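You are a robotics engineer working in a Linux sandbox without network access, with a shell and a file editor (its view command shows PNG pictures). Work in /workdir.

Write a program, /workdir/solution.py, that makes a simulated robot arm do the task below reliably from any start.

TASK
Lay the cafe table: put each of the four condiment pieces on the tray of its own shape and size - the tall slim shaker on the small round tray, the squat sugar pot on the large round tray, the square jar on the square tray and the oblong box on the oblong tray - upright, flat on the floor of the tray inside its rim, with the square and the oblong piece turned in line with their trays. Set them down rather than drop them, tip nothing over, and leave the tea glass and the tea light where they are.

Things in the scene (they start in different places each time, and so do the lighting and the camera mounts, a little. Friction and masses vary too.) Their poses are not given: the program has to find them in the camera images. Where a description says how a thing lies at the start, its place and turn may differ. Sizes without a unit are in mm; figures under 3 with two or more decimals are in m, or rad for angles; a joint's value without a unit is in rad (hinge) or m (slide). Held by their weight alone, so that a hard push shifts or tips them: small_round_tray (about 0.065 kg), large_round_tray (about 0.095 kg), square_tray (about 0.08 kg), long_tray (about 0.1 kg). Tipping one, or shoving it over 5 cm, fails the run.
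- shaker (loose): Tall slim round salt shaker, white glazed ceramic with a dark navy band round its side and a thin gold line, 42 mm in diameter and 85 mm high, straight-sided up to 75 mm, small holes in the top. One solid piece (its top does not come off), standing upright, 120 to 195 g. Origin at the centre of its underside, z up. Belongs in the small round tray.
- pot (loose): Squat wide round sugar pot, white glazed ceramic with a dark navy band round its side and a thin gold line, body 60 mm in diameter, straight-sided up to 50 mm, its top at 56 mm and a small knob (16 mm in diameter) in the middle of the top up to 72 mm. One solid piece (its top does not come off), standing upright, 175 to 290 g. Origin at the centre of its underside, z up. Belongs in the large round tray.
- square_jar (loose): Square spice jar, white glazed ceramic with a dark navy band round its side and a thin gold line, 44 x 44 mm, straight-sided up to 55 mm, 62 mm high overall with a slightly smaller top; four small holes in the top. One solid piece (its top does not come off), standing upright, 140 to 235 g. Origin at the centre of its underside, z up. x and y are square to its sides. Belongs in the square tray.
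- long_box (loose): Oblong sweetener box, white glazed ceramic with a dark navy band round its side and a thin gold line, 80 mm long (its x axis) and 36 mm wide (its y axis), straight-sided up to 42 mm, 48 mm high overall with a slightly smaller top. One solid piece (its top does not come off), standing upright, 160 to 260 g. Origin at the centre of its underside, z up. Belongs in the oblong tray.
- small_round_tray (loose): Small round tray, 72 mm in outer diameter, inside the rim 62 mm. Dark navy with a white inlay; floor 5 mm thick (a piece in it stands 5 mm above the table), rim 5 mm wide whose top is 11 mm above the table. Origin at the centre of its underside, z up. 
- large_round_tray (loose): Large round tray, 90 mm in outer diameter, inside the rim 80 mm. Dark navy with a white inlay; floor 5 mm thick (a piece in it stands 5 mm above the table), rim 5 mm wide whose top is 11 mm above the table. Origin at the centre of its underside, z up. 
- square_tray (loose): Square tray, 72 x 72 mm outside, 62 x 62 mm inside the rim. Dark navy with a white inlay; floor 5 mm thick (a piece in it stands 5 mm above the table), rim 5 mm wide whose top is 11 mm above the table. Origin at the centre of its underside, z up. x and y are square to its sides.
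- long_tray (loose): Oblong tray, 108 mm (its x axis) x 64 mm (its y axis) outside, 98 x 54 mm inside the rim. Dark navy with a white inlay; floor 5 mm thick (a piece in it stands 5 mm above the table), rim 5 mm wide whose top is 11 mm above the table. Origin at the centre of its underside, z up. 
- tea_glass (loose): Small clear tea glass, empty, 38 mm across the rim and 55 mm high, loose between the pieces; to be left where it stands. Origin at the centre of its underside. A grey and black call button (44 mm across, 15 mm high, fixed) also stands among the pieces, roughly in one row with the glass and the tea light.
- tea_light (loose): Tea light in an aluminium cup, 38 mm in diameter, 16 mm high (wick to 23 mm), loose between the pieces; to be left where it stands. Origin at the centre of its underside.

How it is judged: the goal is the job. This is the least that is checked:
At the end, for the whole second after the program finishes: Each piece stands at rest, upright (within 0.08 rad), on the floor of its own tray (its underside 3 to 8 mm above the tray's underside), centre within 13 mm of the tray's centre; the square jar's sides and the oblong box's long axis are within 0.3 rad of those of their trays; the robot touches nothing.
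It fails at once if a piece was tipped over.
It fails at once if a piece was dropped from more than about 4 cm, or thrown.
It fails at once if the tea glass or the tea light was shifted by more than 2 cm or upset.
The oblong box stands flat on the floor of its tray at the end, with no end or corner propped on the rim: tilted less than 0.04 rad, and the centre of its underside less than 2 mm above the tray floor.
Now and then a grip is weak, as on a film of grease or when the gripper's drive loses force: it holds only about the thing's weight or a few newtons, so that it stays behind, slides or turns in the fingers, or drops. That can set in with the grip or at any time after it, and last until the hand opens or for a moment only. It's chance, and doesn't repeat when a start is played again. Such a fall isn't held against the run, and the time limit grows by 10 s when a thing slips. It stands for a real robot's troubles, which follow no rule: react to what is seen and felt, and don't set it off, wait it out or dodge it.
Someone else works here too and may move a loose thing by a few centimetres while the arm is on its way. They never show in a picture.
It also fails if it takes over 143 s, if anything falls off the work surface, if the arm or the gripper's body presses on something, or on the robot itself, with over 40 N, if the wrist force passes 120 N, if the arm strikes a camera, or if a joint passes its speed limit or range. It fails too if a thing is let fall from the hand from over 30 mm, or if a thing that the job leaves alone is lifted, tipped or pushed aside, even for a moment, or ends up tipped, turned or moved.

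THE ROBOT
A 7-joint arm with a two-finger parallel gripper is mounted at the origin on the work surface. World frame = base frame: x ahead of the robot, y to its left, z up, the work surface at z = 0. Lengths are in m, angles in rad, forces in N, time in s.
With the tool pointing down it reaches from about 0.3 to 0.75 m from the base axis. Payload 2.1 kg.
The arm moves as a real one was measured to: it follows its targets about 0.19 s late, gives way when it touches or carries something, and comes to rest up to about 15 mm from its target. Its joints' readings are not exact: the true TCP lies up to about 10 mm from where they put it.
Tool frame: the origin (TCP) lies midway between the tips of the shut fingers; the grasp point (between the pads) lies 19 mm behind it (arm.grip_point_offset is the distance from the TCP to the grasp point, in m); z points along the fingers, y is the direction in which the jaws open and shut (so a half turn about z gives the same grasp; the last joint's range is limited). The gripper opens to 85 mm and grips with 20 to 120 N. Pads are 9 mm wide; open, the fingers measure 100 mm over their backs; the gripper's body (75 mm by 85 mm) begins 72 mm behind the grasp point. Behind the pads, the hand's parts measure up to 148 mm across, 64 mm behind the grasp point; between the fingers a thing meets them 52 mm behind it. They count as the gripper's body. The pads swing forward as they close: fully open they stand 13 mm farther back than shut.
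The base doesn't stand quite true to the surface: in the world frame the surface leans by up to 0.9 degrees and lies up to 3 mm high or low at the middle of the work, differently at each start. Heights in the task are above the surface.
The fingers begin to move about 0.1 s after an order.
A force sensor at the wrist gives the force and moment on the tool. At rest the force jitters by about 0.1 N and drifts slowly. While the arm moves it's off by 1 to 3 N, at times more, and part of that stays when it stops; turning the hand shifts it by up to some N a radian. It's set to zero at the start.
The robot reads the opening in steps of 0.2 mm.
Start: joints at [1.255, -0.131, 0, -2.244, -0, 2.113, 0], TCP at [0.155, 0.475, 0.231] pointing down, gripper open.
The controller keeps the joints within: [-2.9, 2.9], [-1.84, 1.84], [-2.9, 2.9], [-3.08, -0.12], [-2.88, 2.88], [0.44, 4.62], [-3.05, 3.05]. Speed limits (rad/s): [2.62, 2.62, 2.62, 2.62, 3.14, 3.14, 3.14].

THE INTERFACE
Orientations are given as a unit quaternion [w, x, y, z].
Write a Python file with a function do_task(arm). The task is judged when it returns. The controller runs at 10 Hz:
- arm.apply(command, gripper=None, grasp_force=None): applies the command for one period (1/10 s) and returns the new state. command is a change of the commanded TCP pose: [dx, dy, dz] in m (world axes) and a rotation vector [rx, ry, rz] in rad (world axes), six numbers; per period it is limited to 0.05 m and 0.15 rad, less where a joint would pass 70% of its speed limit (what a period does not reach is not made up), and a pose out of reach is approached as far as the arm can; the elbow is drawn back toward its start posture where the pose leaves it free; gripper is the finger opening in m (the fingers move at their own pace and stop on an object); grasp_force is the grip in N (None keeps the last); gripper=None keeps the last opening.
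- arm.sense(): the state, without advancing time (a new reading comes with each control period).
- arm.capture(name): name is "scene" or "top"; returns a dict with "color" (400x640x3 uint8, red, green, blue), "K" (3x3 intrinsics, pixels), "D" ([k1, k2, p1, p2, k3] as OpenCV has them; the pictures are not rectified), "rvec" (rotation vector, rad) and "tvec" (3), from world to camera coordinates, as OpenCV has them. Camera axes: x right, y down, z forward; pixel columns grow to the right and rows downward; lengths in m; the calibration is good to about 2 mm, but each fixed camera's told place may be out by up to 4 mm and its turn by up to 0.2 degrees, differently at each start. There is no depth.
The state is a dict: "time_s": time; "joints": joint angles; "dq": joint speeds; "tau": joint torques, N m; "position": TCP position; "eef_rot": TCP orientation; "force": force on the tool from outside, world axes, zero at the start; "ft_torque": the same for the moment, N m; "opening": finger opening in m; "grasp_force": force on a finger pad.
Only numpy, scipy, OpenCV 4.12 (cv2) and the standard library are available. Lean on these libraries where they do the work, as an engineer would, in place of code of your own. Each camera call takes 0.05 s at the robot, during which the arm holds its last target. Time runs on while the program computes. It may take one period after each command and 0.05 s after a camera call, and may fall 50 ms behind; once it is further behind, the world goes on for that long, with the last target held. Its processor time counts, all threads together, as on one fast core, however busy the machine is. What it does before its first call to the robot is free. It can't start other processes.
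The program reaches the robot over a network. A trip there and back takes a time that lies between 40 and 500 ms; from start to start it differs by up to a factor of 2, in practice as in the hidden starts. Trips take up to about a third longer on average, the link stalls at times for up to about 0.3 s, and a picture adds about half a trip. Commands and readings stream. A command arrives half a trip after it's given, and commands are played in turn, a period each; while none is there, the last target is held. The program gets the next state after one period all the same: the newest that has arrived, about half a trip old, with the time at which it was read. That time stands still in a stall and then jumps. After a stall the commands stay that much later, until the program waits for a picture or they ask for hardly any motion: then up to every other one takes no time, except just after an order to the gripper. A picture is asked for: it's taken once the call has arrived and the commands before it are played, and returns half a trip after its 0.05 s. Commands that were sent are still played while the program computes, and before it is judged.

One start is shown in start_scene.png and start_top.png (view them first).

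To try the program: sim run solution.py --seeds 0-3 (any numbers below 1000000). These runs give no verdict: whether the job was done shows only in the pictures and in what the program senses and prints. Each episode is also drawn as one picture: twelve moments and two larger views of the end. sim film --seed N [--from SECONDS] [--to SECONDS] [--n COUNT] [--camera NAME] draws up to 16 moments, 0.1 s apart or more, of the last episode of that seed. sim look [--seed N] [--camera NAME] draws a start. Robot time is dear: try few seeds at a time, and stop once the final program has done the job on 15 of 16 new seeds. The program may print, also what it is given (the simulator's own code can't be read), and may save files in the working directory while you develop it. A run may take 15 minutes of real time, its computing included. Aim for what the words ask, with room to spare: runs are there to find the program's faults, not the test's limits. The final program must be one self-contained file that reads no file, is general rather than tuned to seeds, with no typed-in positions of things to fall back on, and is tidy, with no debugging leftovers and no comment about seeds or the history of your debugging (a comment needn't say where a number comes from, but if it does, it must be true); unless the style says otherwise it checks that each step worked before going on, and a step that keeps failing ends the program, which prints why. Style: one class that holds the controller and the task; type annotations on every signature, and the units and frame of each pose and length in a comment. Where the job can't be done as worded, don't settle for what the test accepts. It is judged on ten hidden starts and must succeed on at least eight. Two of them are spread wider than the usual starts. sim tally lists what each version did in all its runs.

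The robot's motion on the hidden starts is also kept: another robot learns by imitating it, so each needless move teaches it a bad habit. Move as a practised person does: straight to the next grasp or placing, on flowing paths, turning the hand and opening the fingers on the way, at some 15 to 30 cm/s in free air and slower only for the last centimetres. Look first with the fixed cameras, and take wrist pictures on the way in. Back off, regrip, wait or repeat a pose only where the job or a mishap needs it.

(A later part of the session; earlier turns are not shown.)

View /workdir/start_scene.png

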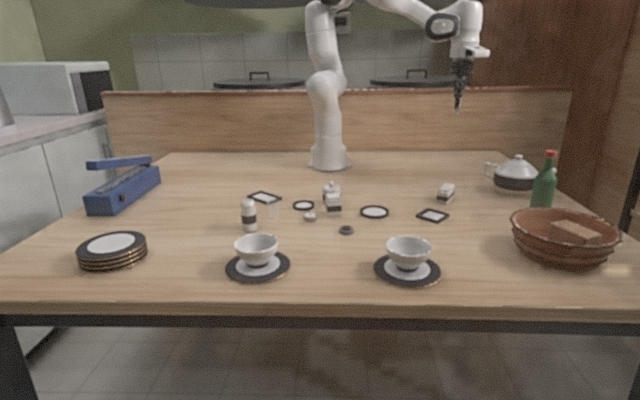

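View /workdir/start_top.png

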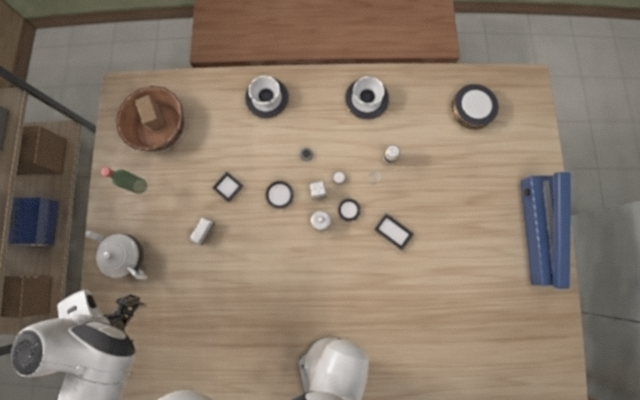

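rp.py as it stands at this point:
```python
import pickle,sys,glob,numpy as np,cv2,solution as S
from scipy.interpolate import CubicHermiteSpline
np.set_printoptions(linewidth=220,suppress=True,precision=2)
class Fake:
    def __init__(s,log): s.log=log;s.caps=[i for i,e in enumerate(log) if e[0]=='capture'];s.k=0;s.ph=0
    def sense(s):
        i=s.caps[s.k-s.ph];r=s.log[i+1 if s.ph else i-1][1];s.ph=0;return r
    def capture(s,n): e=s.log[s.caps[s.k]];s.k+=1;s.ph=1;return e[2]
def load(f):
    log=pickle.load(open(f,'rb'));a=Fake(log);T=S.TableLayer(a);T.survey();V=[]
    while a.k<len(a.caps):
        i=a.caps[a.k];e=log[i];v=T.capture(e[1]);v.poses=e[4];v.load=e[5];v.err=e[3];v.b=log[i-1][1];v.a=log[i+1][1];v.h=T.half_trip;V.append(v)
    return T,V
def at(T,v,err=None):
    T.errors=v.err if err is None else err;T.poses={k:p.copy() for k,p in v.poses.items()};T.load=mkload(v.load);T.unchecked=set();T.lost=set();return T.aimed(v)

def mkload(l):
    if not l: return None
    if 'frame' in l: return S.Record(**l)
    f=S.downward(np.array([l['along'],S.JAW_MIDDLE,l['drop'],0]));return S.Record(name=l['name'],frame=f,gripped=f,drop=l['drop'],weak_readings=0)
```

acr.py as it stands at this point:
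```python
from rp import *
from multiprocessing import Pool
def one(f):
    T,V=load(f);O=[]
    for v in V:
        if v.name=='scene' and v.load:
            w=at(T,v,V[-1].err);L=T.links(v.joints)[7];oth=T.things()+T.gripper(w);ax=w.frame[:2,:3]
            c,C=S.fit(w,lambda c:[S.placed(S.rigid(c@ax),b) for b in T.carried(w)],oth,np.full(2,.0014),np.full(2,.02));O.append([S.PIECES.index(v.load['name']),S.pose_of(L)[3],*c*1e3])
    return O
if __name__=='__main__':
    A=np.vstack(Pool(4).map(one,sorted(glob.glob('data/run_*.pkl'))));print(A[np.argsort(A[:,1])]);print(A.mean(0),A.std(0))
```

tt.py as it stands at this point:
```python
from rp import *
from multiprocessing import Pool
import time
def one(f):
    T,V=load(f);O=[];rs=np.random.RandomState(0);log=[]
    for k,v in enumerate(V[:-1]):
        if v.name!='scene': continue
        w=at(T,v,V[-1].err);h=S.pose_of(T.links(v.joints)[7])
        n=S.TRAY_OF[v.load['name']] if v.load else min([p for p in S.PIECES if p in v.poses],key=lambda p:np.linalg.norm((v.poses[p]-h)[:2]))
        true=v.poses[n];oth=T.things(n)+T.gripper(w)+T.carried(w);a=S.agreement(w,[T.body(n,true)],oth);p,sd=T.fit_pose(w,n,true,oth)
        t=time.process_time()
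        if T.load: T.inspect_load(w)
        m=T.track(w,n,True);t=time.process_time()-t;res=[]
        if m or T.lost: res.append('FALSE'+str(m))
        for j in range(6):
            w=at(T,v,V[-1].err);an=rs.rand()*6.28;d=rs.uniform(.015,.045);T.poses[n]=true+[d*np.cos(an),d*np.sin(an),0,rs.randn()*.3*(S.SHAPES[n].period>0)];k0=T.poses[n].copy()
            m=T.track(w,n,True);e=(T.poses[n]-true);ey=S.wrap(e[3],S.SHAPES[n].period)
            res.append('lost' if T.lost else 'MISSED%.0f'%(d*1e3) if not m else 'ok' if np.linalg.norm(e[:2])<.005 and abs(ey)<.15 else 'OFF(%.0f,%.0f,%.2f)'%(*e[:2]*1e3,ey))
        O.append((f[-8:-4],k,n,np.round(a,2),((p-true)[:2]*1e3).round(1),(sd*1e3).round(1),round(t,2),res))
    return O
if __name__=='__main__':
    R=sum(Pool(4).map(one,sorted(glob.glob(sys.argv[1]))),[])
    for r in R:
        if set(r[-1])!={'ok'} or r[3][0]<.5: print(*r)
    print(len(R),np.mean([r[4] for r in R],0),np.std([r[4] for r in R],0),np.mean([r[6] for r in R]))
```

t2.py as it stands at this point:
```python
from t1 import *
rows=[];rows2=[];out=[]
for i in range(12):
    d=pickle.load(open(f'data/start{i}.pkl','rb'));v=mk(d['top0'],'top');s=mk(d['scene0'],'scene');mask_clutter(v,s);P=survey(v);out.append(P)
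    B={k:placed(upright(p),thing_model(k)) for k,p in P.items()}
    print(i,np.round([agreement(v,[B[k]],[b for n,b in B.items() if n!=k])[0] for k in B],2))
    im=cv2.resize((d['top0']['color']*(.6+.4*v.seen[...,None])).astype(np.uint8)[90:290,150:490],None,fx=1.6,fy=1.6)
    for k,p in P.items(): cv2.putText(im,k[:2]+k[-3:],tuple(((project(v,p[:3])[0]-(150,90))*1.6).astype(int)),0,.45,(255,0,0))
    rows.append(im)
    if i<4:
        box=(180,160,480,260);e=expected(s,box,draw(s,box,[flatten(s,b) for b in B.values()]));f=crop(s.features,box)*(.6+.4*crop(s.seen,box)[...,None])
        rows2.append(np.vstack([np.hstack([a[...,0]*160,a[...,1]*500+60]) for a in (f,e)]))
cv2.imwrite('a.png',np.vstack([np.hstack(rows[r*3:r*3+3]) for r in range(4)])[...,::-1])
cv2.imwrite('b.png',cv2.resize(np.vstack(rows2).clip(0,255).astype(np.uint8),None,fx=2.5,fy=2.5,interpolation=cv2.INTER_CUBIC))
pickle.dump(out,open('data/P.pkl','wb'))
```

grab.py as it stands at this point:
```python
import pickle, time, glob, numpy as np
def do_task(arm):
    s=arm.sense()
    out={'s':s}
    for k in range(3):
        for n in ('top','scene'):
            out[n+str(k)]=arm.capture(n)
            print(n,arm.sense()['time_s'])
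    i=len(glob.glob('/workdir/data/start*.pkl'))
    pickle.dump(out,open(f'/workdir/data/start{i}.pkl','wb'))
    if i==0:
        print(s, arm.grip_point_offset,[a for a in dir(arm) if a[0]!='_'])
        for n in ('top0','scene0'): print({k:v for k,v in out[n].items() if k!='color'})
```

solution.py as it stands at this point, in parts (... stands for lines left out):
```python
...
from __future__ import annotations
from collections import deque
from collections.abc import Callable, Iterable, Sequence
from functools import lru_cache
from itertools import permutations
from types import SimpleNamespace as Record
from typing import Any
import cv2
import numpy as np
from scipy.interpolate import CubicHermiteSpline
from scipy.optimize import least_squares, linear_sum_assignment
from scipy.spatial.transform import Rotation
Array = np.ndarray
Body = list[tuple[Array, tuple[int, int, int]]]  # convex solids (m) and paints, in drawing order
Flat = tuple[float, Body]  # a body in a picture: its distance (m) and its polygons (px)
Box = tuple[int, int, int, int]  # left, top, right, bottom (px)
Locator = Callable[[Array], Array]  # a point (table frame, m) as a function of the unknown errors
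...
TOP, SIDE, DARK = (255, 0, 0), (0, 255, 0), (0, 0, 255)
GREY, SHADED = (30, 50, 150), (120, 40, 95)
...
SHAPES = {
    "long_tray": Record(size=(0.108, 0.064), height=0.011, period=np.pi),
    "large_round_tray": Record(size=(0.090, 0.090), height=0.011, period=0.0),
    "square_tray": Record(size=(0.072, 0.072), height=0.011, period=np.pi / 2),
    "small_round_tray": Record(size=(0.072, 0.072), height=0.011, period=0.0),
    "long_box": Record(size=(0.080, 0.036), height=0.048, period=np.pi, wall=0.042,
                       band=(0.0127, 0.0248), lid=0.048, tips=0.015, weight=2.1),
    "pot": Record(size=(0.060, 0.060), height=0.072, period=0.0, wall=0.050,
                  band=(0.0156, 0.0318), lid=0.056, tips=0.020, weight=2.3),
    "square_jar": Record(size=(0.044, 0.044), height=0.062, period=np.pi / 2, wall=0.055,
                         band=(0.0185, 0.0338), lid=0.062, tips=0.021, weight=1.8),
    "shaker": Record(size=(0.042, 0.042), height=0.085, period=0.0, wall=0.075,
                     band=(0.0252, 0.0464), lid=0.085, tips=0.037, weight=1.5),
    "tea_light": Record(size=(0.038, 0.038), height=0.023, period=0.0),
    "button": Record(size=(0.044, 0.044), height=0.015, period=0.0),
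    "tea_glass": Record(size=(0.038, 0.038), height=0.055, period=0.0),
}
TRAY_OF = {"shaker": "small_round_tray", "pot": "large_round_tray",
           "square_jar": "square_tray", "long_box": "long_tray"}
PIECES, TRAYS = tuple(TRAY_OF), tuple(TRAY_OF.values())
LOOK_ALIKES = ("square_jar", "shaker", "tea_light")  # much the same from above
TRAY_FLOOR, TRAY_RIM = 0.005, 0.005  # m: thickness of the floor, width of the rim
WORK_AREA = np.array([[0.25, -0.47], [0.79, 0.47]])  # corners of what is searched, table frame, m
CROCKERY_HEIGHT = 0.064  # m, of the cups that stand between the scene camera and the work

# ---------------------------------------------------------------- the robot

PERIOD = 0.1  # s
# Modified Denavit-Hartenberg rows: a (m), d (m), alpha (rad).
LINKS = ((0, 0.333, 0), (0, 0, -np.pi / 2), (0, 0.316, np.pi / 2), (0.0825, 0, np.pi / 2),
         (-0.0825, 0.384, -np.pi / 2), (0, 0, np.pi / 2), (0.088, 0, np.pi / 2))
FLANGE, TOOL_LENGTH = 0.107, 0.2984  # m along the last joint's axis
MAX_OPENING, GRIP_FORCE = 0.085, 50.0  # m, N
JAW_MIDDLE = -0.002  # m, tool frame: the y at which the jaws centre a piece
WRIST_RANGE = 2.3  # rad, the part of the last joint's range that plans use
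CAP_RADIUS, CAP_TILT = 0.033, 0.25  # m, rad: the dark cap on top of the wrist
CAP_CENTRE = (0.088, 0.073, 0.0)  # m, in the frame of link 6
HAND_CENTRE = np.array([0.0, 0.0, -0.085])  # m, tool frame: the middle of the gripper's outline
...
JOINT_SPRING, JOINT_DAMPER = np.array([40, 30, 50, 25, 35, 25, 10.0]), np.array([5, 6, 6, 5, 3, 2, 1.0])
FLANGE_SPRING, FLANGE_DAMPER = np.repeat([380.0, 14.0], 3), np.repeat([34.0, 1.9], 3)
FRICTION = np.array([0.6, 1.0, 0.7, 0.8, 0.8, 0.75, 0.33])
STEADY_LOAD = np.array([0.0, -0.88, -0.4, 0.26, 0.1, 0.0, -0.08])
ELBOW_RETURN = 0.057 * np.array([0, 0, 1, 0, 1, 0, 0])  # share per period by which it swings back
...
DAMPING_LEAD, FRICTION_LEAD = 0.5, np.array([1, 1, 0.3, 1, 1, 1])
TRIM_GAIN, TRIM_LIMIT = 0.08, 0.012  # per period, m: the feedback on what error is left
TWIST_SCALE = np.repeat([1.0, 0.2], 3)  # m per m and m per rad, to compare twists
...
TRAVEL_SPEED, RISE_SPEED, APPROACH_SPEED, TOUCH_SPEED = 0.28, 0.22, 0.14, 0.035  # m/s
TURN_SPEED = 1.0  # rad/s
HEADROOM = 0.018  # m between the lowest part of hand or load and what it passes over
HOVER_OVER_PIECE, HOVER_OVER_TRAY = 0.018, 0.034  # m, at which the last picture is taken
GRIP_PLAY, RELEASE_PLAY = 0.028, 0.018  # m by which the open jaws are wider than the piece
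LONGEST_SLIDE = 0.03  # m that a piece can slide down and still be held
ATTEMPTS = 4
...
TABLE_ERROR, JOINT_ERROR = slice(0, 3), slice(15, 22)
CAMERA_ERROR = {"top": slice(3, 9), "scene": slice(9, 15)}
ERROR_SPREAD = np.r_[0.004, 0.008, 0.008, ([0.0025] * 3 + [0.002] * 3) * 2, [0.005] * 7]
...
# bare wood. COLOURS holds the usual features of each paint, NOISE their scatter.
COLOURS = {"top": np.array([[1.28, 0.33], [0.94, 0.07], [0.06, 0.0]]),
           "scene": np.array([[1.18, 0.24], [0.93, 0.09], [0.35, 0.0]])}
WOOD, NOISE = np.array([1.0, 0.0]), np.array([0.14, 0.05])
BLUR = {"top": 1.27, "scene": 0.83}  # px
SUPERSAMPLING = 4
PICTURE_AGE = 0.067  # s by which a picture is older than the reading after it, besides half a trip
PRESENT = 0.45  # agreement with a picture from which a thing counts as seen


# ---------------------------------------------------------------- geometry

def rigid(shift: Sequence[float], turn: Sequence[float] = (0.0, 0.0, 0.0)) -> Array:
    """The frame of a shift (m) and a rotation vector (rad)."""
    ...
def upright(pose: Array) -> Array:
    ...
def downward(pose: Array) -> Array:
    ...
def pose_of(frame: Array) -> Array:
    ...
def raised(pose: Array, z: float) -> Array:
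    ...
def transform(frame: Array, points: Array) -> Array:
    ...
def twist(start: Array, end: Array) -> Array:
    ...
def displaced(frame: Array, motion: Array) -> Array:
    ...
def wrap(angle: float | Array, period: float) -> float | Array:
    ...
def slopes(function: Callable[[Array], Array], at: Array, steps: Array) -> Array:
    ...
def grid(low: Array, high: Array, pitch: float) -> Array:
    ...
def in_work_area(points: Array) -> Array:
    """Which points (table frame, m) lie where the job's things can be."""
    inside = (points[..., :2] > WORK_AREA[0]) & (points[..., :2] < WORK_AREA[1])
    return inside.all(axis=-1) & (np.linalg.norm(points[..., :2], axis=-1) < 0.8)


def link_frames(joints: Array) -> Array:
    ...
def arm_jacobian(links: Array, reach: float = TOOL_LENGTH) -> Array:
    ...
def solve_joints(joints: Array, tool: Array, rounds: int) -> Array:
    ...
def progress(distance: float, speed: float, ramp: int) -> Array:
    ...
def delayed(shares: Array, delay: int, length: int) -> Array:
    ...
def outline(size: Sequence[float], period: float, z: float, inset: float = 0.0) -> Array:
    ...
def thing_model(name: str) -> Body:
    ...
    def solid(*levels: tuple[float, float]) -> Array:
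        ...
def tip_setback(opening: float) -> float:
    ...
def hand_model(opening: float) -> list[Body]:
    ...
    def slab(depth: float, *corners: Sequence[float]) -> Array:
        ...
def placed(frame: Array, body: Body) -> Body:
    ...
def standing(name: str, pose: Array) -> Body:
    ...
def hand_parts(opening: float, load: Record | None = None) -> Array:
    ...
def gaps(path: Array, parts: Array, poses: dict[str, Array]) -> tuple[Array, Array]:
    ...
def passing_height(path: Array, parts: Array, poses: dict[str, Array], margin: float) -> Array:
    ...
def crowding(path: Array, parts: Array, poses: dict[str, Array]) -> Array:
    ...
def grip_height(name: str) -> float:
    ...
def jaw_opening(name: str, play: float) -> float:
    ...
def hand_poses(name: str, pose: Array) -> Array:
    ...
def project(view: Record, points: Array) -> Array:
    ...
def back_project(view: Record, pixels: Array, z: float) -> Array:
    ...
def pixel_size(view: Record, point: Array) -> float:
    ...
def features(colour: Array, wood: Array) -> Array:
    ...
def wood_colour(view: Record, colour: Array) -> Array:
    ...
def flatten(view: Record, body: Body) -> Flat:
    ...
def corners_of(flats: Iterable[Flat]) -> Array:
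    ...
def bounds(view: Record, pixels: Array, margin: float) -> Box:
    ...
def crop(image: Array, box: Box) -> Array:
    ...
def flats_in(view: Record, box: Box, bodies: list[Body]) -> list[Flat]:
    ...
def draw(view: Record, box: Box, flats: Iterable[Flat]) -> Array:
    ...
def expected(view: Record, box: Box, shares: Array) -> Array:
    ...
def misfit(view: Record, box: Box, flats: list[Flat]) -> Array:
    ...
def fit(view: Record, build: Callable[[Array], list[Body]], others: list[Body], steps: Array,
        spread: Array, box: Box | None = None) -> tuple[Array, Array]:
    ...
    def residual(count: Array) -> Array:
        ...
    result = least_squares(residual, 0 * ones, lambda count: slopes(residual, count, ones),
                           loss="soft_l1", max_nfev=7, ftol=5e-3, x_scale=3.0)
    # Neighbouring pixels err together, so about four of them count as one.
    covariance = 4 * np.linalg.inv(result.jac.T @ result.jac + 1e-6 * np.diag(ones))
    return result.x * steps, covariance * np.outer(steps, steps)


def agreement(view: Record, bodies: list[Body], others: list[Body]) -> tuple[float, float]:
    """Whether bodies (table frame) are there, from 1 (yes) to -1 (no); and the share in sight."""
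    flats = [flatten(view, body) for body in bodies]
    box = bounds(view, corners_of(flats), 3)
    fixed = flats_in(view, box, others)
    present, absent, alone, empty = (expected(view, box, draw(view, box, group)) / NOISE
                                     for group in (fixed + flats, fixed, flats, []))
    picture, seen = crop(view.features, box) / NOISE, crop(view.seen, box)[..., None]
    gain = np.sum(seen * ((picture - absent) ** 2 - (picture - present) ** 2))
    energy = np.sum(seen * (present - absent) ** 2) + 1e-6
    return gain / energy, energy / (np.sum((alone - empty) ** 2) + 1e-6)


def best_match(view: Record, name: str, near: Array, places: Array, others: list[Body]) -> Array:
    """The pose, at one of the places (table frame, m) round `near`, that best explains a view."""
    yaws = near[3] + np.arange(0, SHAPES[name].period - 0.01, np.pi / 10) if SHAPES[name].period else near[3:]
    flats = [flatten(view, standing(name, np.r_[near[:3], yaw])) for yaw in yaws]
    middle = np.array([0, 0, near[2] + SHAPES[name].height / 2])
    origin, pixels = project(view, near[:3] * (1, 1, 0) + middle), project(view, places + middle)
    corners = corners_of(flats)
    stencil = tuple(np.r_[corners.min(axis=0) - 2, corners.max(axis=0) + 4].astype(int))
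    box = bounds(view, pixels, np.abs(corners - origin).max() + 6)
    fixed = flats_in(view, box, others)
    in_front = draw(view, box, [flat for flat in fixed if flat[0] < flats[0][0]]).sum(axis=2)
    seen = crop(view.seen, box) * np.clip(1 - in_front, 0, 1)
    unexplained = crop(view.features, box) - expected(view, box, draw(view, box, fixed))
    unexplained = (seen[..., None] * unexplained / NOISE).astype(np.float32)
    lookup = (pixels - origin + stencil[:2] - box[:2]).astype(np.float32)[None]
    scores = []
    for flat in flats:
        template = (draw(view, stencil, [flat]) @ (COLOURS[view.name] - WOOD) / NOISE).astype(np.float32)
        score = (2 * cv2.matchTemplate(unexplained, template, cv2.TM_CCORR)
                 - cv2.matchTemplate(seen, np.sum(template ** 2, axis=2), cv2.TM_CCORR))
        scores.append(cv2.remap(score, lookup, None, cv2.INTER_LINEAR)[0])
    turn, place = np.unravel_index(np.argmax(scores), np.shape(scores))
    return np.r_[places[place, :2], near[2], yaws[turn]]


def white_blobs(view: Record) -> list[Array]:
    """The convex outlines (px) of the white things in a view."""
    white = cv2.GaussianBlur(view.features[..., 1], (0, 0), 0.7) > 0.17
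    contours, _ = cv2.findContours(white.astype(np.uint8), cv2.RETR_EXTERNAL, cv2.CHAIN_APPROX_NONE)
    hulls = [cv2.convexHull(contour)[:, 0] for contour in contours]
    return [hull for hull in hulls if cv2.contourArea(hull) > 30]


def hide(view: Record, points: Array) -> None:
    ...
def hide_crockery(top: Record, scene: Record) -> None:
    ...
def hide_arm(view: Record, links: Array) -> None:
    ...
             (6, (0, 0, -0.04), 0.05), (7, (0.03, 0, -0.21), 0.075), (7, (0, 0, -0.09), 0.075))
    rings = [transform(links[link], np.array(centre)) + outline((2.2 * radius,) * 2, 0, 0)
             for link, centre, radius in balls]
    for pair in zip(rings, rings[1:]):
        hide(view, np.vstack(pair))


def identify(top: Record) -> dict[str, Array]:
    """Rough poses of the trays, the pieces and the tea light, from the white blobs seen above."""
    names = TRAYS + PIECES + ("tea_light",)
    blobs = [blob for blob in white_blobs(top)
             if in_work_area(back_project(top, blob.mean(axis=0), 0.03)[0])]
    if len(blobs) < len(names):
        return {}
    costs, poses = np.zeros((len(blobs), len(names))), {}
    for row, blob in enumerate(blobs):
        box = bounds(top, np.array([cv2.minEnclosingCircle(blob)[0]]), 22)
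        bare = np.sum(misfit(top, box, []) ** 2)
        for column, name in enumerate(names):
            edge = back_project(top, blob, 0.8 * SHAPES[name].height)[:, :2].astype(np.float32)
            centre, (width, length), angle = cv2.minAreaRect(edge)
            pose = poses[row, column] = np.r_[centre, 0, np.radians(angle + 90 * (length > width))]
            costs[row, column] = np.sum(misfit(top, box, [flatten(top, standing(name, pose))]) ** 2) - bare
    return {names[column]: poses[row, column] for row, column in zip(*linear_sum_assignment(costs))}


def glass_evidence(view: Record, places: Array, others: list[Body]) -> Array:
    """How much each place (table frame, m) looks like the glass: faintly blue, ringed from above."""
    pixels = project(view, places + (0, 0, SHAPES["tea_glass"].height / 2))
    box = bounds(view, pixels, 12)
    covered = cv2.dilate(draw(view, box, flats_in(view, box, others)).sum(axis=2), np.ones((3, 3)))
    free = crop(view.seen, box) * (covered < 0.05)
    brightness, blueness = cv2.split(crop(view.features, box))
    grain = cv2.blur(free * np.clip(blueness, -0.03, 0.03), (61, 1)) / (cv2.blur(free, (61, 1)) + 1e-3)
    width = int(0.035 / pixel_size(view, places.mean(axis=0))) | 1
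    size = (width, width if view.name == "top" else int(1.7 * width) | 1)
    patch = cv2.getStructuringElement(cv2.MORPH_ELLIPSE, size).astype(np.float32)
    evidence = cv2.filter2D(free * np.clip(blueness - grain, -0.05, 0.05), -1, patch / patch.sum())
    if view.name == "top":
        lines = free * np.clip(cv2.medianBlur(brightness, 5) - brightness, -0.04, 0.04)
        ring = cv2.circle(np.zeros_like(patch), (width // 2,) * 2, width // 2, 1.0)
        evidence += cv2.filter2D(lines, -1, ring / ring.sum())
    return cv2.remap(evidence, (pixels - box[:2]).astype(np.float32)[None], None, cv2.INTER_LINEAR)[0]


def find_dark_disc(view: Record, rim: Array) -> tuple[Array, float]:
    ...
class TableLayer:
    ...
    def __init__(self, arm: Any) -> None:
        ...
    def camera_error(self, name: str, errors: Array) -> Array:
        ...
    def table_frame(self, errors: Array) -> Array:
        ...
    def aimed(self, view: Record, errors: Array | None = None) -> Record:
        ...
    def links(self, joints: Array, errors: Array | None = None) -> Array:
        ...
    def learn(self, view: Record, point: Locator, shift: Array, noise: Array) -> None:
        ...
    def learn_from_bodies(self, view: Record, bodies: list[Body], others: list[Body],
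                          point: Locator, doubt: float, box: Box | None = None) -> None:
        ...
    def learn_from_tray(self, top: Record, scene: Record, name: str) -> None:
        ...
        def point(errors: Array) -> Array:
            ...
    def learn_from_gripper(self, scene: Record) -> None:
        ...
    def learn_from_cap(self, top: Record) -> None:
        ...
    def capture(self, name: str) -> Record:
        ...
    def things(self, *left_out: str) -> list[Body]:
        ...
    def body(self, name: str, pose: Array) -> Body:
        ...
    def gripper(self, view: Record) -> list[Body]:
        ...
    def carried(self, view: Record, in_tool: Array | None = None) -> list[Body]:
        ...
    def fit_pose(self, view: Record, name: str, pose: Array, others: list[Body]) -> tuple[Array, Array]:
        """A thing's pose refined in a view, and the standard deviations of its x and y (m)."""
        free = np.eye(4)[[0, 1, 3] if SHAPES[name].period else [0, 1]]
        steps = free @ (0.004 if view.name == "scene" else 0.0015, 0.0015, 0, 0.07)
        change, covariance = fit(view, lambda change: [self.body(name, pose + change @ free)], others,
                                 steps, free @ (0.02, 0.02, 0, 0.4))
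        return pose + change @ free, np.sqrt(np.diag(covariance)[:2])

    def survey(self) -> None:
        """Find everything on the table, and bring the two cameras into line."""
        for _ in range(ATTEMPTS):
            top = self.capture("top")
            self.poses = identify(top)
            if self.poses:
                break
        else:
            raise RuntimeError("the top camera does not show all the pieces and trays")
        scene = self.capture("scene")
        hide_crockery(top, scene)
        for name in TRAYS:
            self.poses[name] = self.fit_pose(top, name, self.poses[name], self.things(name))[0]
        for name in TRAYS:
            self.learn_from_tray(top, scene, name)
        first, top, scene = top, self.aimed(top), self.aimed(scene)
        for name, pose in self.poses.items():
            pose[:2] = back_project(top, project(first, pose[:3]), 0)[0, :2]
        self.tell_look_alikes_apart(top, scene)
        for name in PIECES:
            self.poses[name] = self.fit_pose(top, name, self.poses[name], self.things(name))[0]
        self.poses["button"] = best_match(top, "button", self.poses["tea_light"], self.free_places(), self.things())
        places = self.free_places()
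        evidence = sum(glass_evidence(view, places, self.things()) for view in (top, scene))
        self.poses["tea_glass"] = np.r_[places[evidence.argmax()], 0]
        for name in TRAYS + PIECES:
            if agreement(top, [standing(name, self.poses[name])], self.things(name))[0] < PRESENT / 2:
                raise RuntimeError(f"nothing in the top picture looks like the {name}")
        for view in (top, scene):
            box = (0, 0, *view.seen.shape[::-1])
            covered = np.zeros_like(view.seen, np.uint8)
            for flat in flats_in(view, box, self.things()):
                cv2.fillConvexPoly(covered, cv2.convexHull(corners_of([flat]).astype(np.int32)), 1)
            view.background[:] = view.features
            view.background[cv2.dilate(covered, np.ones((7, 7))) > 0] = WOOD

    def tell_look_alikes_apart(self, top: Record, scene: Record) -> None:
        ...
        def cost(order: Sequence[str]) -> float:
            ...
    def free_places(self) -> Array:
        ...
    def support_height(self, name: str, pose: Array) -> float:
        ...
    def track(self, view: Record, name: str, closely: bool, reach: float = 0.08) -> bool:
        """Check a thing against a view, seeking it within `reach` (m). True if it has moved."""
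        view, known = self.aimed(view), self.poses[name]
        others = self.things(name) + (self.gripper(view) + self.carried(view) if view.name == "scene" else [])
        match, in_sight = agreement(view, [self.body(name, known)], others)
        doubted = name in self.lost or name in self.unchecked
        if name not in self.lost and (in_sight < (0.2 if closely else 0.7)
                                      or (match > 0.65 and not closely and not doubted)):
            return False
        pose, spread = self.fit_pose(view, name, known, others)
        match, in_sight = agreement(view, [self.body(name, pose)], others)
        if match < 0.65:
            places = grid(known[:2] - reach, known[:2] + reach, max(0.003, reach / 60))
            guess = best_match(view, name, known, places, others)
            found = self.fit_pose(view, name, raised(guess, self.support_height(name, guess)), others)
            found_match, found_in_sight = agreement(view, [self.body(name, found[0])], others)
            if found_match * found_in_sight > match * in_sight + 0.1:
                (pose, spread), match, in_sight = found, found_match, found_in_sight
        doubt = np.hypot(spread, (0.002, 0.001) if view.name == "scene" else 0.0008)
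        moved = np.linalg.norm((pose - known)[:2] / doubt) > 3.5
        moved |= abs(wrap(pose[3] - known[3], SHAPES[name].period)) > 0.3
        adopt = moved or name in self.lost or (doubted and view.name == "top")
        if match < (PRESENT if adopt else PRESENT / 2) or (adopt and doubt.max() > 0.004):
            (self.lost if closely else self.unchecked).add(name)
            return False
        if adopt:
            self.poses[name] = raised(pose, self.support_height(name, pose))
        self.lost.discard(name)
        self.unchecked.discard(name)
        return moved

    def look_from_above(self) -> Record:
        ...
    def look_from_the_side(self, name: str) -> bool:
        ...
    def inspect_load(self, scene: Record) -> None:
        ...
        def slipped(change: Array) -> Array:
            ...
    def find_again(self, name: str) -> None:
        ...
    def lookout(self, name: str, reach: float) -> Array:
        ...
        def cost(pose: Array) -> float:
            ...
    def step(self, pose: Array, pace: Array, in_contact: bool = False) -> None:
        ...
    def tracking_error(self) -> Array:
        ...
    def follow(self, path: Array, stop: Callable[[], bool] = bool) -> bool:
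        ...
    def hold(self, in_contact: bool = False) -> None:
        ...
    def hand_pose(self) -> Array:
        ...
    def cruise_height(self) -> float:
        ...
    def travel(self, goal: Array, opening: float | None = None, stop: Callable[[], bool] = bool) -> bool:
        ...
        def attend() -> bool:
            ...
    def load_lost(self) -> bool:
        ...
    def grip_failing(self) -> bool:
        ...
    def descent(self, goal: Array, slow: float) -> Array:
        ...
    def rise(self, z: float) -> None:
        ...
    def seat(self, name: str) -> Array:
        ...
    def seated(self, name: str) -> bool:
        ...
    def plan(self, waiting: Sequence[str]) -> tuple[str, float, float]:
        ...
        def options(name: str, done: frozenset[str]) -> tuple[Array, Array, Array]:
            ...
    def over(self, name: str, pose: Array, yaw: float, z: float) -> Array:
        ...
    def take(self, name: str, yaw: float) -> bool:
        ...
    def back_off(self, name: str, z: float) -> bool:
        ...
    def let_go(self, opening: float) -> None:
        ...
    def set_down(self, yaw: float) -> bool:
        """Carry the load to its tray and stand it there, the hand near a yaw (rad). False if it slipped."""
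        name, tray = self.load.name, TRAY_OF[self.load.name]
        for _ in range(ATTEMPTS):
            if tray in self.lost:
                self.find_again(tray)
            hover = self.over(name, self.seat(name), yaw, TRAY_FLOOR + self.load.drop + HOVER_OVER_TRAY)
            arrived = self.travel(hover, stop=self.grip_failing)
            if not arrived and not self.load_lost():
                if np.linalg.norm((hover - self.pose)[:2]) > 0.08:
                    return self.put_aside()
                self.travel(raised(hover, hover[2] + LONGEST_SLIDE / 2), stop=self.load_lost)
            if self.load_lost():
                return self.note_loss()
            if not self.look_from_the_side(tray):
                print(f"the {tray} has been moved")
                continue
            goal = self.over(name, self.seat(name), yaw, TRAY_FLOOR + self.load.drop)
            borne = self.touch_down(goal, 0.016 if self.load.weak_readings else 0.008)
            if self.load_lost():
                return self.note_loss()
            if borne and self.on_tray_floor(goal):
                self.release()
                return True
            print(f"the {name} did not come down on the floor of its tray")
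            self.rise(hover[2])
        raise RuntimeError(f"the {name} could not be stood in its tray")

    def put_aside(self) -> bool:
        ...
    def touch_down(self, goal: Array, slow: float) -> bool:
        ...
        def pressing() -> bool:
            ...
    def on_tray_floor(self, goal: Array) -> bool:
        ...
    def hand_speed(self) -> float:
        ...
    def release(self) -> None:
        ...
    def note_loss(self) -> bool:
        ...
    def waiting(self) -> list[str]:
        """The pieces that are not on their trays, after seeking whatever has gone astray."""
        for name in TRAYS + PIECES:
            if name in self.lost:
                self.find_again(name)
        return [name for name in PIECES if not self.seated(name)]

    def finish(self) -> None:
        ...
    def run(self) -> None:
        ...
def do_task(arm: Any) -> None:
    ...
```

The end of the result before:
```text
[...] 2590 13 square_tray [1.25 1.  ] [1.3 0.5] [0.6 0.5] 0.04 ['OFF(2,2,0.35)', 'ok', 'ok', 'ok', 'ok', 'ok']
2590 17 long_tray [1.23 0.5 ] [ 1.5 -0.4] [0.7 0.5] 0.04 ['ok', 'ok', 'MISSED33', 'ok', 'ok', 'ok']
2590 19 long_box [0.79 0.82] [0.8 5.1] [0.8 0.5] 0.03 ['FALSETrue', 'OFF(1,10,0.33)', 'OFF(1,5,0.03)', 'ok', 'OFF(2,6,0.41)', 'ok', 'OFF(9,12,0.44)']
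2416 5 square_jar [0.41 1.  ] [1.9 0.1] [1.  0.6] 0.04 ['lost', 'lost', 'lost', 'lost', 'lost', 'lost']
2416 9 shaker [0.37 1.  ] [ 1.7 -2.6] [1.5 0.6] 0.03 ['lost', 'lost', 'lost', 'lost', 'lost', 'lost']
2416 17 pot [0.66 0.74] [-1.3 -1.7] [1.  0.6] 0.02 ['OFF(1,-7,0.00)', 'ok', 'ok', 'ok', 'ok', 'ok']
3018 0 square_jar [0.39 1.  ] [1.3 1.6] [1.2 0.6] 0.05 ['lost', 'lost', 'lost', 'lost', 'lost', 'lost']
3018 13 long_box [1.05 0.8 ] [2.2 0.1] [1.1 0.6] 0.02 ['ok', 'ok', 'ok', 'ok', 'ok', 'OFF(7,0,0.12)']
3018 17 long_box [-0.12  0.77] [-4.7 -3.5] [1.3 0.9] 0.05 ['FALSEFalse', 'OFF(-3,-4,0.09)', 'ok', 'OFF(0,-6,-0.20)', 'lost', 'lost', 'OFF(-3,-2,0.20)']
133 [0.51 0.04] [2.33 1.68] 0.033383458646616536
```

```bash
cd /workdir; cat > ed.py <<'E'
s=open('solution.py').read()
def rep(a,b):
    global s
    assert s.count(a)==1,(a,s.count(a)); s=s.replace(a,b)
def between(a,b,new):
    global s
    i=s.index(a);j=s.index(b,i);s=s[:i]+new+s[j:]
def save(): open('solution.py','w').write(s)
E
python - <<'E'
from ed import *
between("def agreement(","def best_match",'''def agreement(view: Record, bodies: list[Body], others: list[Body]) -> tuple[float, float]:
    """How well bodies (table frame) account for what the others leave unexplained round them, as
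    a correlation from -1 to 1; and the share of them that is in sight."""
    flats = [flatten(view, body) for body in bodies]
    box = bounds(view, corners_of(flats), 3)
    fixed = flats_in(view, box, others)
    present, absent, alone, empty = (expected(view, box, draw(view, box, group)) / NOISE
                                     for group in (fixed + flats, fixed, flats, []))
    changed = (np.abs(present - absent).sum(axis=2) > 0.3).astype(np.float32)
    weight = (crop(view.seen, box) * cv2.dilate(changed, np.ones((3, 3))))[..., None]
    predicted, observed = weight * (present - absent), weight * (crop(view.features, box) / NOISE - absent)
    # Shade darkens a thing as a whole, so only the pattern of the brightness counts.
    patterns = [image - weight * (1, 0) * image.sum(axis=(0, 1)) / (weight.sum() + 1e-6)
                for image in (predicted, observed)]
    noise = 0.2 * np.linalg.norm(patterns[0]) + 1e-6  # keeps a faint likeness from counting
    match = np.sum(patterns[0] * patterns[1]) / (np.linalg.norm(patterns[0]) + 1e-6) / np.hypot(np.linalg.norm(patterns[1]), noise)
    return match, np.sum(predicted ** 2) / (np.sum((alone - empty) ** 2) + 1e-6)


''')
rep('''        score = (2 * cv2.matchTemplate(unexplained, template, cv2.TM_CCORR)
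                 - cv2.matchTemplate(seen, np.sum(template ** 2, axis=2), cv2.TM_CCORR))
''','''        power = np.sum(template ** 2, axis=2)
        score = (cv2.matchTemplate(unexplained, template, cv2.TM_CCORR)
                 / np.sqrt(cv2.matchTemplate(seen, power, cv2.TM_CCORR) + 0.05 * power.sum()))
''')
between("        if name not in self.lost and (in_sight","        doubt = np.hypot",'''        if name not in self.lost and (in_sight < (0.15 if closely else 0.7)
                                      or (match > CERTAIN and not closely and not doubted)):
            return False
        places = grid(known[:2] - reach, known[:2] + reach, max(0.002, reach / 60))
        guess = best_match(view, name, known, places, others)
        starts = [known]
        if np.linalg.norm((guess - known)[:2]) > 0.006 or abs(guess[3] - known[3]) > 0.1:
            guess[2] = self.support_height(name, guess)
            starts += [np.r_[guess[:3], yaw] for yaw in dict.fromkeys((known[3], guess[3]))]
        fits = [self.fit_pose(view, name, start, others) for start in starts]
        flats = [flatten(view, self.body(name, pose)) for pose, _ in fits]
        box = bounds(view, corners_of(flats), 4)
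        fixed = flats_in(view, box, others)
        # Each further start supposes more change, so it must fit clearly better.
        costs = [np.sum(np.hypot(1, misfit(view, box, fixed + [flat]))) + 12 * rank for rank, flat in enumerate(flats)]
        pose, spread = fits[np.argmin(costs)]
        match = agreement(view, [self.body(name, pose)], others)[0]
''')
rep("PRESENT = 0.45  # agreement with a picture from which a thing counts as seen","PRESENT, CERTAIN = 0.5, 0.8  # agreement with a picture: a thing is there; and needs no closer look")
rep('(0.002, 0.001) if view.name','(0.002, 0.0014) if view.name')
rep("        moved |= abs(wrap(pose[3] - known[3], SHAPES[name].period)) > 0.3\n","        moved |= name in TRAYS and abs(wrap(pose[3] - known[3], SHAPES[name].period)) > 0.15\n")
rep("free @ (0.02, 0.02, 0, 0.4))",'free @ (0.02, 0.02, 0, 0.2))')
save()
E
sed -i 's/r\[3\]\[0\]<.5/r[3][0]<.6/; s/abs(ey)<.15/abs(ey)<(.15 if n in S.TRAYS else .3)/; s/e\[:2\])<.005/e[:2])<.006/; s/rs.randn()\*.3/rs.randn()*.2/' tt.py; OPENBLAS_NUM_THREADS=1 python tt.py '*/run_*.pkl'
cat > tt2.py <<'E'
from rp import *
from multiprocessing import Pool
def one(f):
    T,V=load(f);O=[];rs=np.random.RandomState(0)
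    for k,v in enumerate(V[:-1]):
        w=at(T,v,V[-1].err)
        if v.name=='top': w.seen=w.seen.copy();S.hide_arm(w,T.links(v.joints))
        for n in S.TRAYS+S.PIECES:
            if n not in T.poses: continue
            oth=T.things(n)+(T.gripper(w)+T.carried(w) if v.name=='scene' else []);p=T.poses[n];a=S.agreement(w,[T.body(n,p)],oth);an=rs.rand()*6.28
            b=[S.agreement(w,[T.body(n,p+d*np.array([np.cos(an),np.sin(an),0,0]))],oth)[0] for d in (.015,.04)]
            if a[1]>.7: O.append((v.name=='top',n in S.TRAYS,p[2]>0,a[0],*b))
    return O
if __name__=='__main__':
    A=np.vstack(Pool(4).map(one,sorted(glob.glob('data/run_*.pkl'))))
    for key in np.unique(A[:,:3],axis=0):
        B=A[(A[:,:3]==key).all(1)];print('top,tray,seated',key,len(B),np.percentile(B[:,3],[0,2,10,50]),np.percentile(B[:,4],[50,90,100]),np.percentile(B[:,5],[50,90,100]))
E
OPENBLAS_NUM_THREADS=1 python tt2.py
```

```text
2723 13 small_round_tray [0.91 0.32] [2.2 1.2] [1.1 0.7] 0.06 ['MISSED15', 'ok', 'ok', 'ok', 'ok', 'MISSED27']
2723 19 square_jar [0.78 0.8 ] [-0.2  3.8] [1.1 0.6] 0.04 ['ok', 'ok', 'ok', 'ok', 'OFF(-2,7,-0.40)', 'ok']
2670 3 long_tray [0.88 0.42] [ 1.9 -1.2] [0.8 0.7] 0.07 ['ok', 'MISSED43', 'ok', 'ok', 'ok', 'ok']
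2670 13 long_box [0.91 0.71] [3.2 0.6] [1.3 0.8] 0.05 ['ok', 'ok', 'OFF(6,3,-0.04)', 'ok', 'ok', 'OFF(6,2,-0.05)']
2670 15 long_tray [0.81 0.38] [ 2.2 -1. ] [0.9 0.9] 0.07 ['ok', 'ok', 'ok', 'ok', 'MISSED43', 'MISSED40']
2590 0 shaker [0.69 1.  ] [17.5 -8.8] [1.5 0.6] 0.04 ['FALSETrue', 'OFF(18,-9,0.00)', 'OFF(18,-9,0.00)', 'OFF(18,-9,0.00)', 'OFF(18,-9,0.00)', 'OFF(20,-10,0.00)', 'OFF(17,-9,0.00)']
3018 17 long_box [0.55 0.77] [-4.8 -3.5] [1.4 0.9] 0.06 ['ok', 'ok', 'ok', 'OFF(-6,-3,0.10)', 'ok', 'ok']
133 [0.52 0.04] [2.33 1.7 ] 0.0437593984962406
top,tray,seated [0. 0. 0.] 99 [0.39 0.76 0.83 0.87] [0.73 0.79 0.87] [0.33 0.55 0.74]
top,tray,seated [0. 0. 1.] 88 [0.74 0.75 0.76 0.85] [0.66 0.74 0.83] [0.3  0.46 0.74]
top,tray,seated [0. 1. 0.] 113 [0.88 0.9  0.93 0.95] [0.56 0.67 0.83] [0.1  0.28 0.57]
top,tray,seated [1. 0. 0.] 82 [0.17 0.35 0.9  0.95] [0.7  0.78 0.84] [0.22 0.44 0.57]
top,tray,seated [1. 0. 1.] 36 [0.85 0.85 0.88 0.91] [0.56 0.66 0.73] [0.12 0.34 0.51]
top,tray,seated [1. 1. 0.] 112 [0.94 0.95 0.95 0.97] [0.63 0.72 0.8 ] [0.23 0.36 0.59]
```

```bash
cd /workdir; python - <<'E'
from ed import *
rep('''        if name not in self.lost and (in_sight < (0.15 if closely else 0.7)
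                                      or (match > CERTAIN and not closely and not doubted)):
            return False
''','''        if not closely and (in_sight < 0.7 or (match > CERTAIN and not doubted)):
            return False
''')
rep("        match = agreement(view, [self.body(name, pose)], others)[0]\n","        match, in_sight = agreement(view, [self.body(name, pose)], others)\n")
rep("        if match < (PRESENT if adopt","        if in_sight < 0.2 and not adopt:\n            return False\n        if match < (PRESENT if adopt")
rep("0.5, 0.8  #","0.65, 0.85  #")
save()
E
cat > gaps.py <<'E'
from rp import *
from scipy.spatial.distance import cdist
G=[];A=[]
for f in sorted(glob.glob('*/run_*.pkl')):
    T,V=load(f);P=T.poses;O={n:S.transform(S.upright(p),S.outline(S.SHAPES[n].size,S.SHAPES[n].period,0))[:,:2] for n,p in P.items()};N=list(P)
    G+=[(round(cdist(O[a],O[b]).min()*1e3),round(np.linalg.norm((P[a]-P[b])[:2])*1e3),a,b) for i,a in enumerate(N) for b in N[:i]];A+=[P[n][:2] for n in S.PIECES+S.TRAYS]
for g in sorted(G)[:25]: print(g)
print([g for g in sorted(G) if g[2] in S.PIECES+S.TRAYS and g[3] in S.PIECES+S.TRAYS][:8]);print(np.min(A,0),np.max(A,0),np.linalg.norm(A,axis=1).max())
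E
python gaps.py; OPENBLAS_NUM_THREADS=1 python tt.py '*/run_*.pkl'
```

```text
(26, 81, 'tea_glass', 'square_tray')
(27, 68, 'tea_glass', 'button')
(28, 77, 'tea_light', 'pot')
(29, 78, 'long_box', 'pot')
(30, 72, 'tea_glass', 'button')
(30, 73, 'button', 'shaker')
(30, 88, 'button', 'small_round_tray')
(30, 92, 'long_box', 'shaker')
(30, 97, 'button', 'large_round_tray')
(30, 108, 'long_tray', 'pot')
(31, 81, 'tea_light', 'pot')
(31, 96, 'button', 'long_box')
(32, 82, 'tea_glass', 'pot')
(32, 84, 'button', 'pot')
(32, 87, 'tea_light', 'small_round_tray')
(32, 133, 'long_tray', 'long_box')
(32, 135, 'long_tray', 'long_box')
(33, 87, 'tea_glass', 'small_round_tray')
(33, 107, 'large_round_tray', 'square_jar')
(33, 129, 'long_tray', 'long_box')
(34, 83, 'tea_glass', 'pot')
(34, 91, 'button', 'small_round_tray')
(34, 94, 'square_jar', 'small_round_tray')
(35, 90, 'small_round_tray', 'tea_light')
(35, 113, 'tea_glass', 'long_tray')
[(29, 78, 'long_box', 'pot'), (30, 92, 'long_box', 'shaker'), (30, 108, 'long_tray', 'pot'), (32, 133, 'long_tray', 'long_box'), (32, 135, 'long_tray', 'long_box'), (33, 107, 'large_round_tray', 'square_jar'), (33, 129, 'long_tray', 'long_box'), (34, 94, 'square_jar', 'small_round_tray')]
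[ 0.36 -0.4 ] [0.71 0.38] 0.7185920147162779
2723 19 square_jar [0.78 0.8 ] [-0.2  3.8] [1.1 0.6] 0.04 ['ok', 'ok', 'ok', 'ok', 'OFF(-2,7,-0.40)', 'ok']
2670 13 long_box [0.91 0.71] [3.2 0.6] [1.3 0.8] 0.06 ['ok', 'ok', 'OFF(6,3,-0.04)', 'ok', 'ok', 'OFF(6,2,-0.05)']
2590 0 shaker [0.69 1.  ] [17.5 -8.8] [1.5 0.6] 0.04 ['FALSETrue', 'OFF(18,-9,0.00)', 'OFF(18,-9,0.00)', 'OFF(18,-9,0.00)', 'OFF(18,-9,0.00)', 'OFF(20,-10,0.00)', 'OFF(17,-9,0.00)']
3018 17 long_box [0.55 0.77] [-4.8 -3.5] [1.4 0.9] 0.06 ['ok', 'ok', 'ok', 'lost', 'lost', 'ok']
133 [0.52 0.04] [2.33 1.7 ] 0.04398496240601504
```

```bash
cd /workdir; python - <<'E'
from ed import *
between("def white_blobs","def hide(",'''def white_blobs(view: Record, shrink: int = 0) -> list[Array]:
    """The convex outlines (px) of the white things in a view, each cut back by `shrink` (px)."""
    white = cv2.GaussianBlur(view.features[..., 1], (0, 0), 0.7) > 0.17
    cores = cv2.distanceTransform(white.astype(np.uint8), cv2.DIST_L2, 5) > shrink
    contours, _ = cv2.findContours(cores.astype(np.uint8), cv2.RETR_EXTERNAL, cv2.CHAIN_APPROX_NONE)
    hulls = [cv2.convexHull(contour)[:, 0] for contour in contours]
    return [hull for hull in hulls if cv2.contourArea(hull) >= max(6 - shrink, 0) ** 2]


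''')
between("def identify","def glass_evidence",'''def identify(top: Record, shrink: int) -> dict[str, Array]:
    """Rough poses of the trays, the pieces and the tea light, from the white blobs seen above,
    cut back by `shrink` (px) to part those that touch. Empty unless each has its likeness."""
    names = TRAYS + PIECES + ("tea_light",)
    blobs = [blob for blob in white_blobs(top, shrink)
             if in_work_area(back_project(top, blob.mean(axis=0), 0.03)[0])]
    if len(blobs) < len(names):
        return {}
    likeness, poses = np.zeros((len(blobs), len(names))), {}
    for row, blob in enumerate(blobs):
        for column, name in enumerate(names):
            edge = back_project(top, blob, 0.8 * SHAPES[name].height)[:, :2].astype(np.float32)
            centre, (width, length), angle = cv2.minAreaRect(edge)
            poses[row, column] = np.r_[centre, 0, np.radians(angle + 90 * (length > width))]
            likeness[row, column] = agreement(top, [standing(name, poses[row, column])], [])[0]
    rows, columns = linear_sum_assignment(likeness, maximize=True)
    if likeness[rows, columns].min() < PRESENT:
        return {}
    return {names[column]: poses[row, column] for row, column in zip(rows, columns)}


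''')
between("        for _ in range(ATTEMPTS):\n            top = self.capture",'        hide_crockery(top, scene)\n','''        top, scene = self.capture("top"), self.capture("scene")
        self.poses = next(filter(None, (identify(top, shrink) for shrink in (0, 3, 4, 5, 6))), {})
        if not self.poses:
            raise RuntimeError("the top camera does not show all the pieces and trays")
''')
between("        for name in TRAYS + PIECES:\n            if agreement(top","        for view in (top, scene):\n            box","")
rep("[[0.25, -0.47], [0.79, 0.47]]","[[0.25, -0.5], [0.79, 0.5]]")
rep("axis=-1) < 0.8)","axis=-1) < 0.84)")
save()
E
cat > syn.py <<'E'
from rp import *
from multiprocessing import Pool
from scipy.spatial.distance import cdist
import time
FS=sorted(glob.glob('*/run_*.pkl'))
def real(f):
    d=pickle.load(open(f,'rb'));A=type('A',(),dict(sense=lambda s:d['s'],capture=lambda s,n:d[n+'0']))();T=S.TableLayer(A);t=time.process_time();T.survey();t=time.process_time()-t
    top=T.aimed(T.cameras['top']);top.features=S.features(d['top0']['color'].astype(np.float32),top.wood);top.background=top.background*0+S.WOOD
    return f,round(t,2),np.array([S.agreement(top,[S.standing(n,T.poses[n])],[])[0] for n in S.TRAYS+S.PIECES+('tea_light',)]),T.poses
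def one(k):
    rs=np.random.RandomState(k);log=pickle.load(open(FS[k%len(FS)],'rb'));a=Fake(log);T=S.TableLayer(a);T.survey();P={};O=[]
    cx=rs.choice([-1,1])
    for n,sh in S.SHAPES.items():
        while True:
            p=np.r_[rs.uniform(.33,.73),cx*rs.uniform(0,.45),0,rs.uniform(-3,3)];o=S.transform(S.upright(p),S.outline(sh.size,sh.period,0))[:,:2]
            if np.hypot(*p[:2])<.77 and all(cdist(o,q).min()>.028 and cdist(p[None,:2],q).min()>.04 for q in O): break
        P[n]=p;O.append(o)
    pics={}
    for n,c in T.cameras.items():
        v=T.aimed(c);box=(0,0,640,400);F=S.expected(v,box,S.draw(v,box,[S.flatten(v,S.standing(m,p)) for m,p in P.items() if m!='tea_glass']))
        F[...,1]*=rs.uniform(.9,1.3);col=np.dstack([F[...,0]-F[...,1]/2,F[...,0],F[...,0]+F[...,1]/2])*c.wood+rs.randn(400,640,1)*2
        pics[n]=dict(log[a.caps[n=='scene']][2],color=col.clip(0,255).astype(np.uint8))
    s=log[0][1];A=type('A',(),dict(sense=lambda _:s,capture=lambda _,n:pics[n]))();U=S.TableLayer(A)
    try: U.survey();U.plan(S.PIECES)
    except RuntimeError as e: return k,str(e)
    bad=[(n,((U.poses[n]-P[n])[:2]*1e3).round()) for n in S.TRAYS+S.PIECES if np.linalg.norm((U.poses[n]-P[n])[:2])>.004 or abs(S.wrap(U.poses[n][3]-P[n][3],S.SHAPES[n].period))>.15]
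    return (k,bad) if bad else None
if __name__=='__main__':
    PS=pickle.load(open('data/P.pkl','rb'))
    for r,P in zip(Pool(4).map(real,[f'data/start{i}.pkl' for i in range(12)]),PS): print(*r[:3],max(np.linalg.norm((r[3][n]-P[n])[:2]) for n in P).round(4),r[3]['tea_glass'][:2])
    print(*[r for r in Pool(4).map(one,range(200)) if r],sep='\n')
E
OPENBLAS_NUM_THREADS=1 python syn.py
```

```text
data/start0.pkl 0.43 [0.97 0.96 0.95 0.97 0.93 0.96 0.95 0.96 0.95] 0.0048 [ 0.68 -0.15]
data/start1.pkl 0.39 [0.96 0.97 0.96 0.96 0.93 0.93 0.91 0.96 0.93] 0.0019 [0.52 0.21]
data/start2.pkl 0.4 [0.97 0.97 0.96 0.96 0.93 0.95 0.97 0.96 0.96] 0.0011 [0.54 0.03]
data/start3.pkl 0.4 [0.97 0.97 0.97 0.97 0.96 0.96 0.96 0.98 0.95] 0.0016 [ 0.56 -0.22]
data/start4.pkl 0.42 [0.97 0.97 0.97 0.96 0.94 0.96 0.97 0.96 0.96] 0.002 [0.51 0.15]
data/start5.pkl 0.42 [0.96 0.97 0.97 0.97 0.95 0.96 0.95 0.95 0.94] 0.0021 [0.57 0.21]
data/start6.pkl 0.39 [0.97 0.97 0.97 0.97 0.94 0.95 0.95 0.96 0.97] 0.0037 [0.55 0.21]
data/start7.pkl 0.41 [0.97 0.98 0.98 0.98 0.93 0.96 0.97 0.97 0.96] 0.0011 [0.56 0.05]
data/start8.pkl 0.43 [0.97 0.97 0.96 0.97 0.93 0.96 0.95 0.96 0.95] 0.0017 [ 0.53 -0.16]
data/start9.pkl 0.45 [0.96 0.97 0.97 0.97 0.94 0.95 0.96 0.98 0.93] 0.0027 [0.52 0.04]
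data/start10.pkl 0.43 [0.97 0.98 0.97 0.97 0.97 0.96 0.96 0.97 0.95] 0.0013 [0.48 0.14]
data/start11.pkl 0.4 [0.97 0.97 0.97 0.97 0.93 0.95 0.96 0.97 0.95] 0.0015 [0.56 0.15]
(40, 'the top camera does not show all the pieces and trays')
(90, [('small_round_tray', array([3., 4.]))])
```

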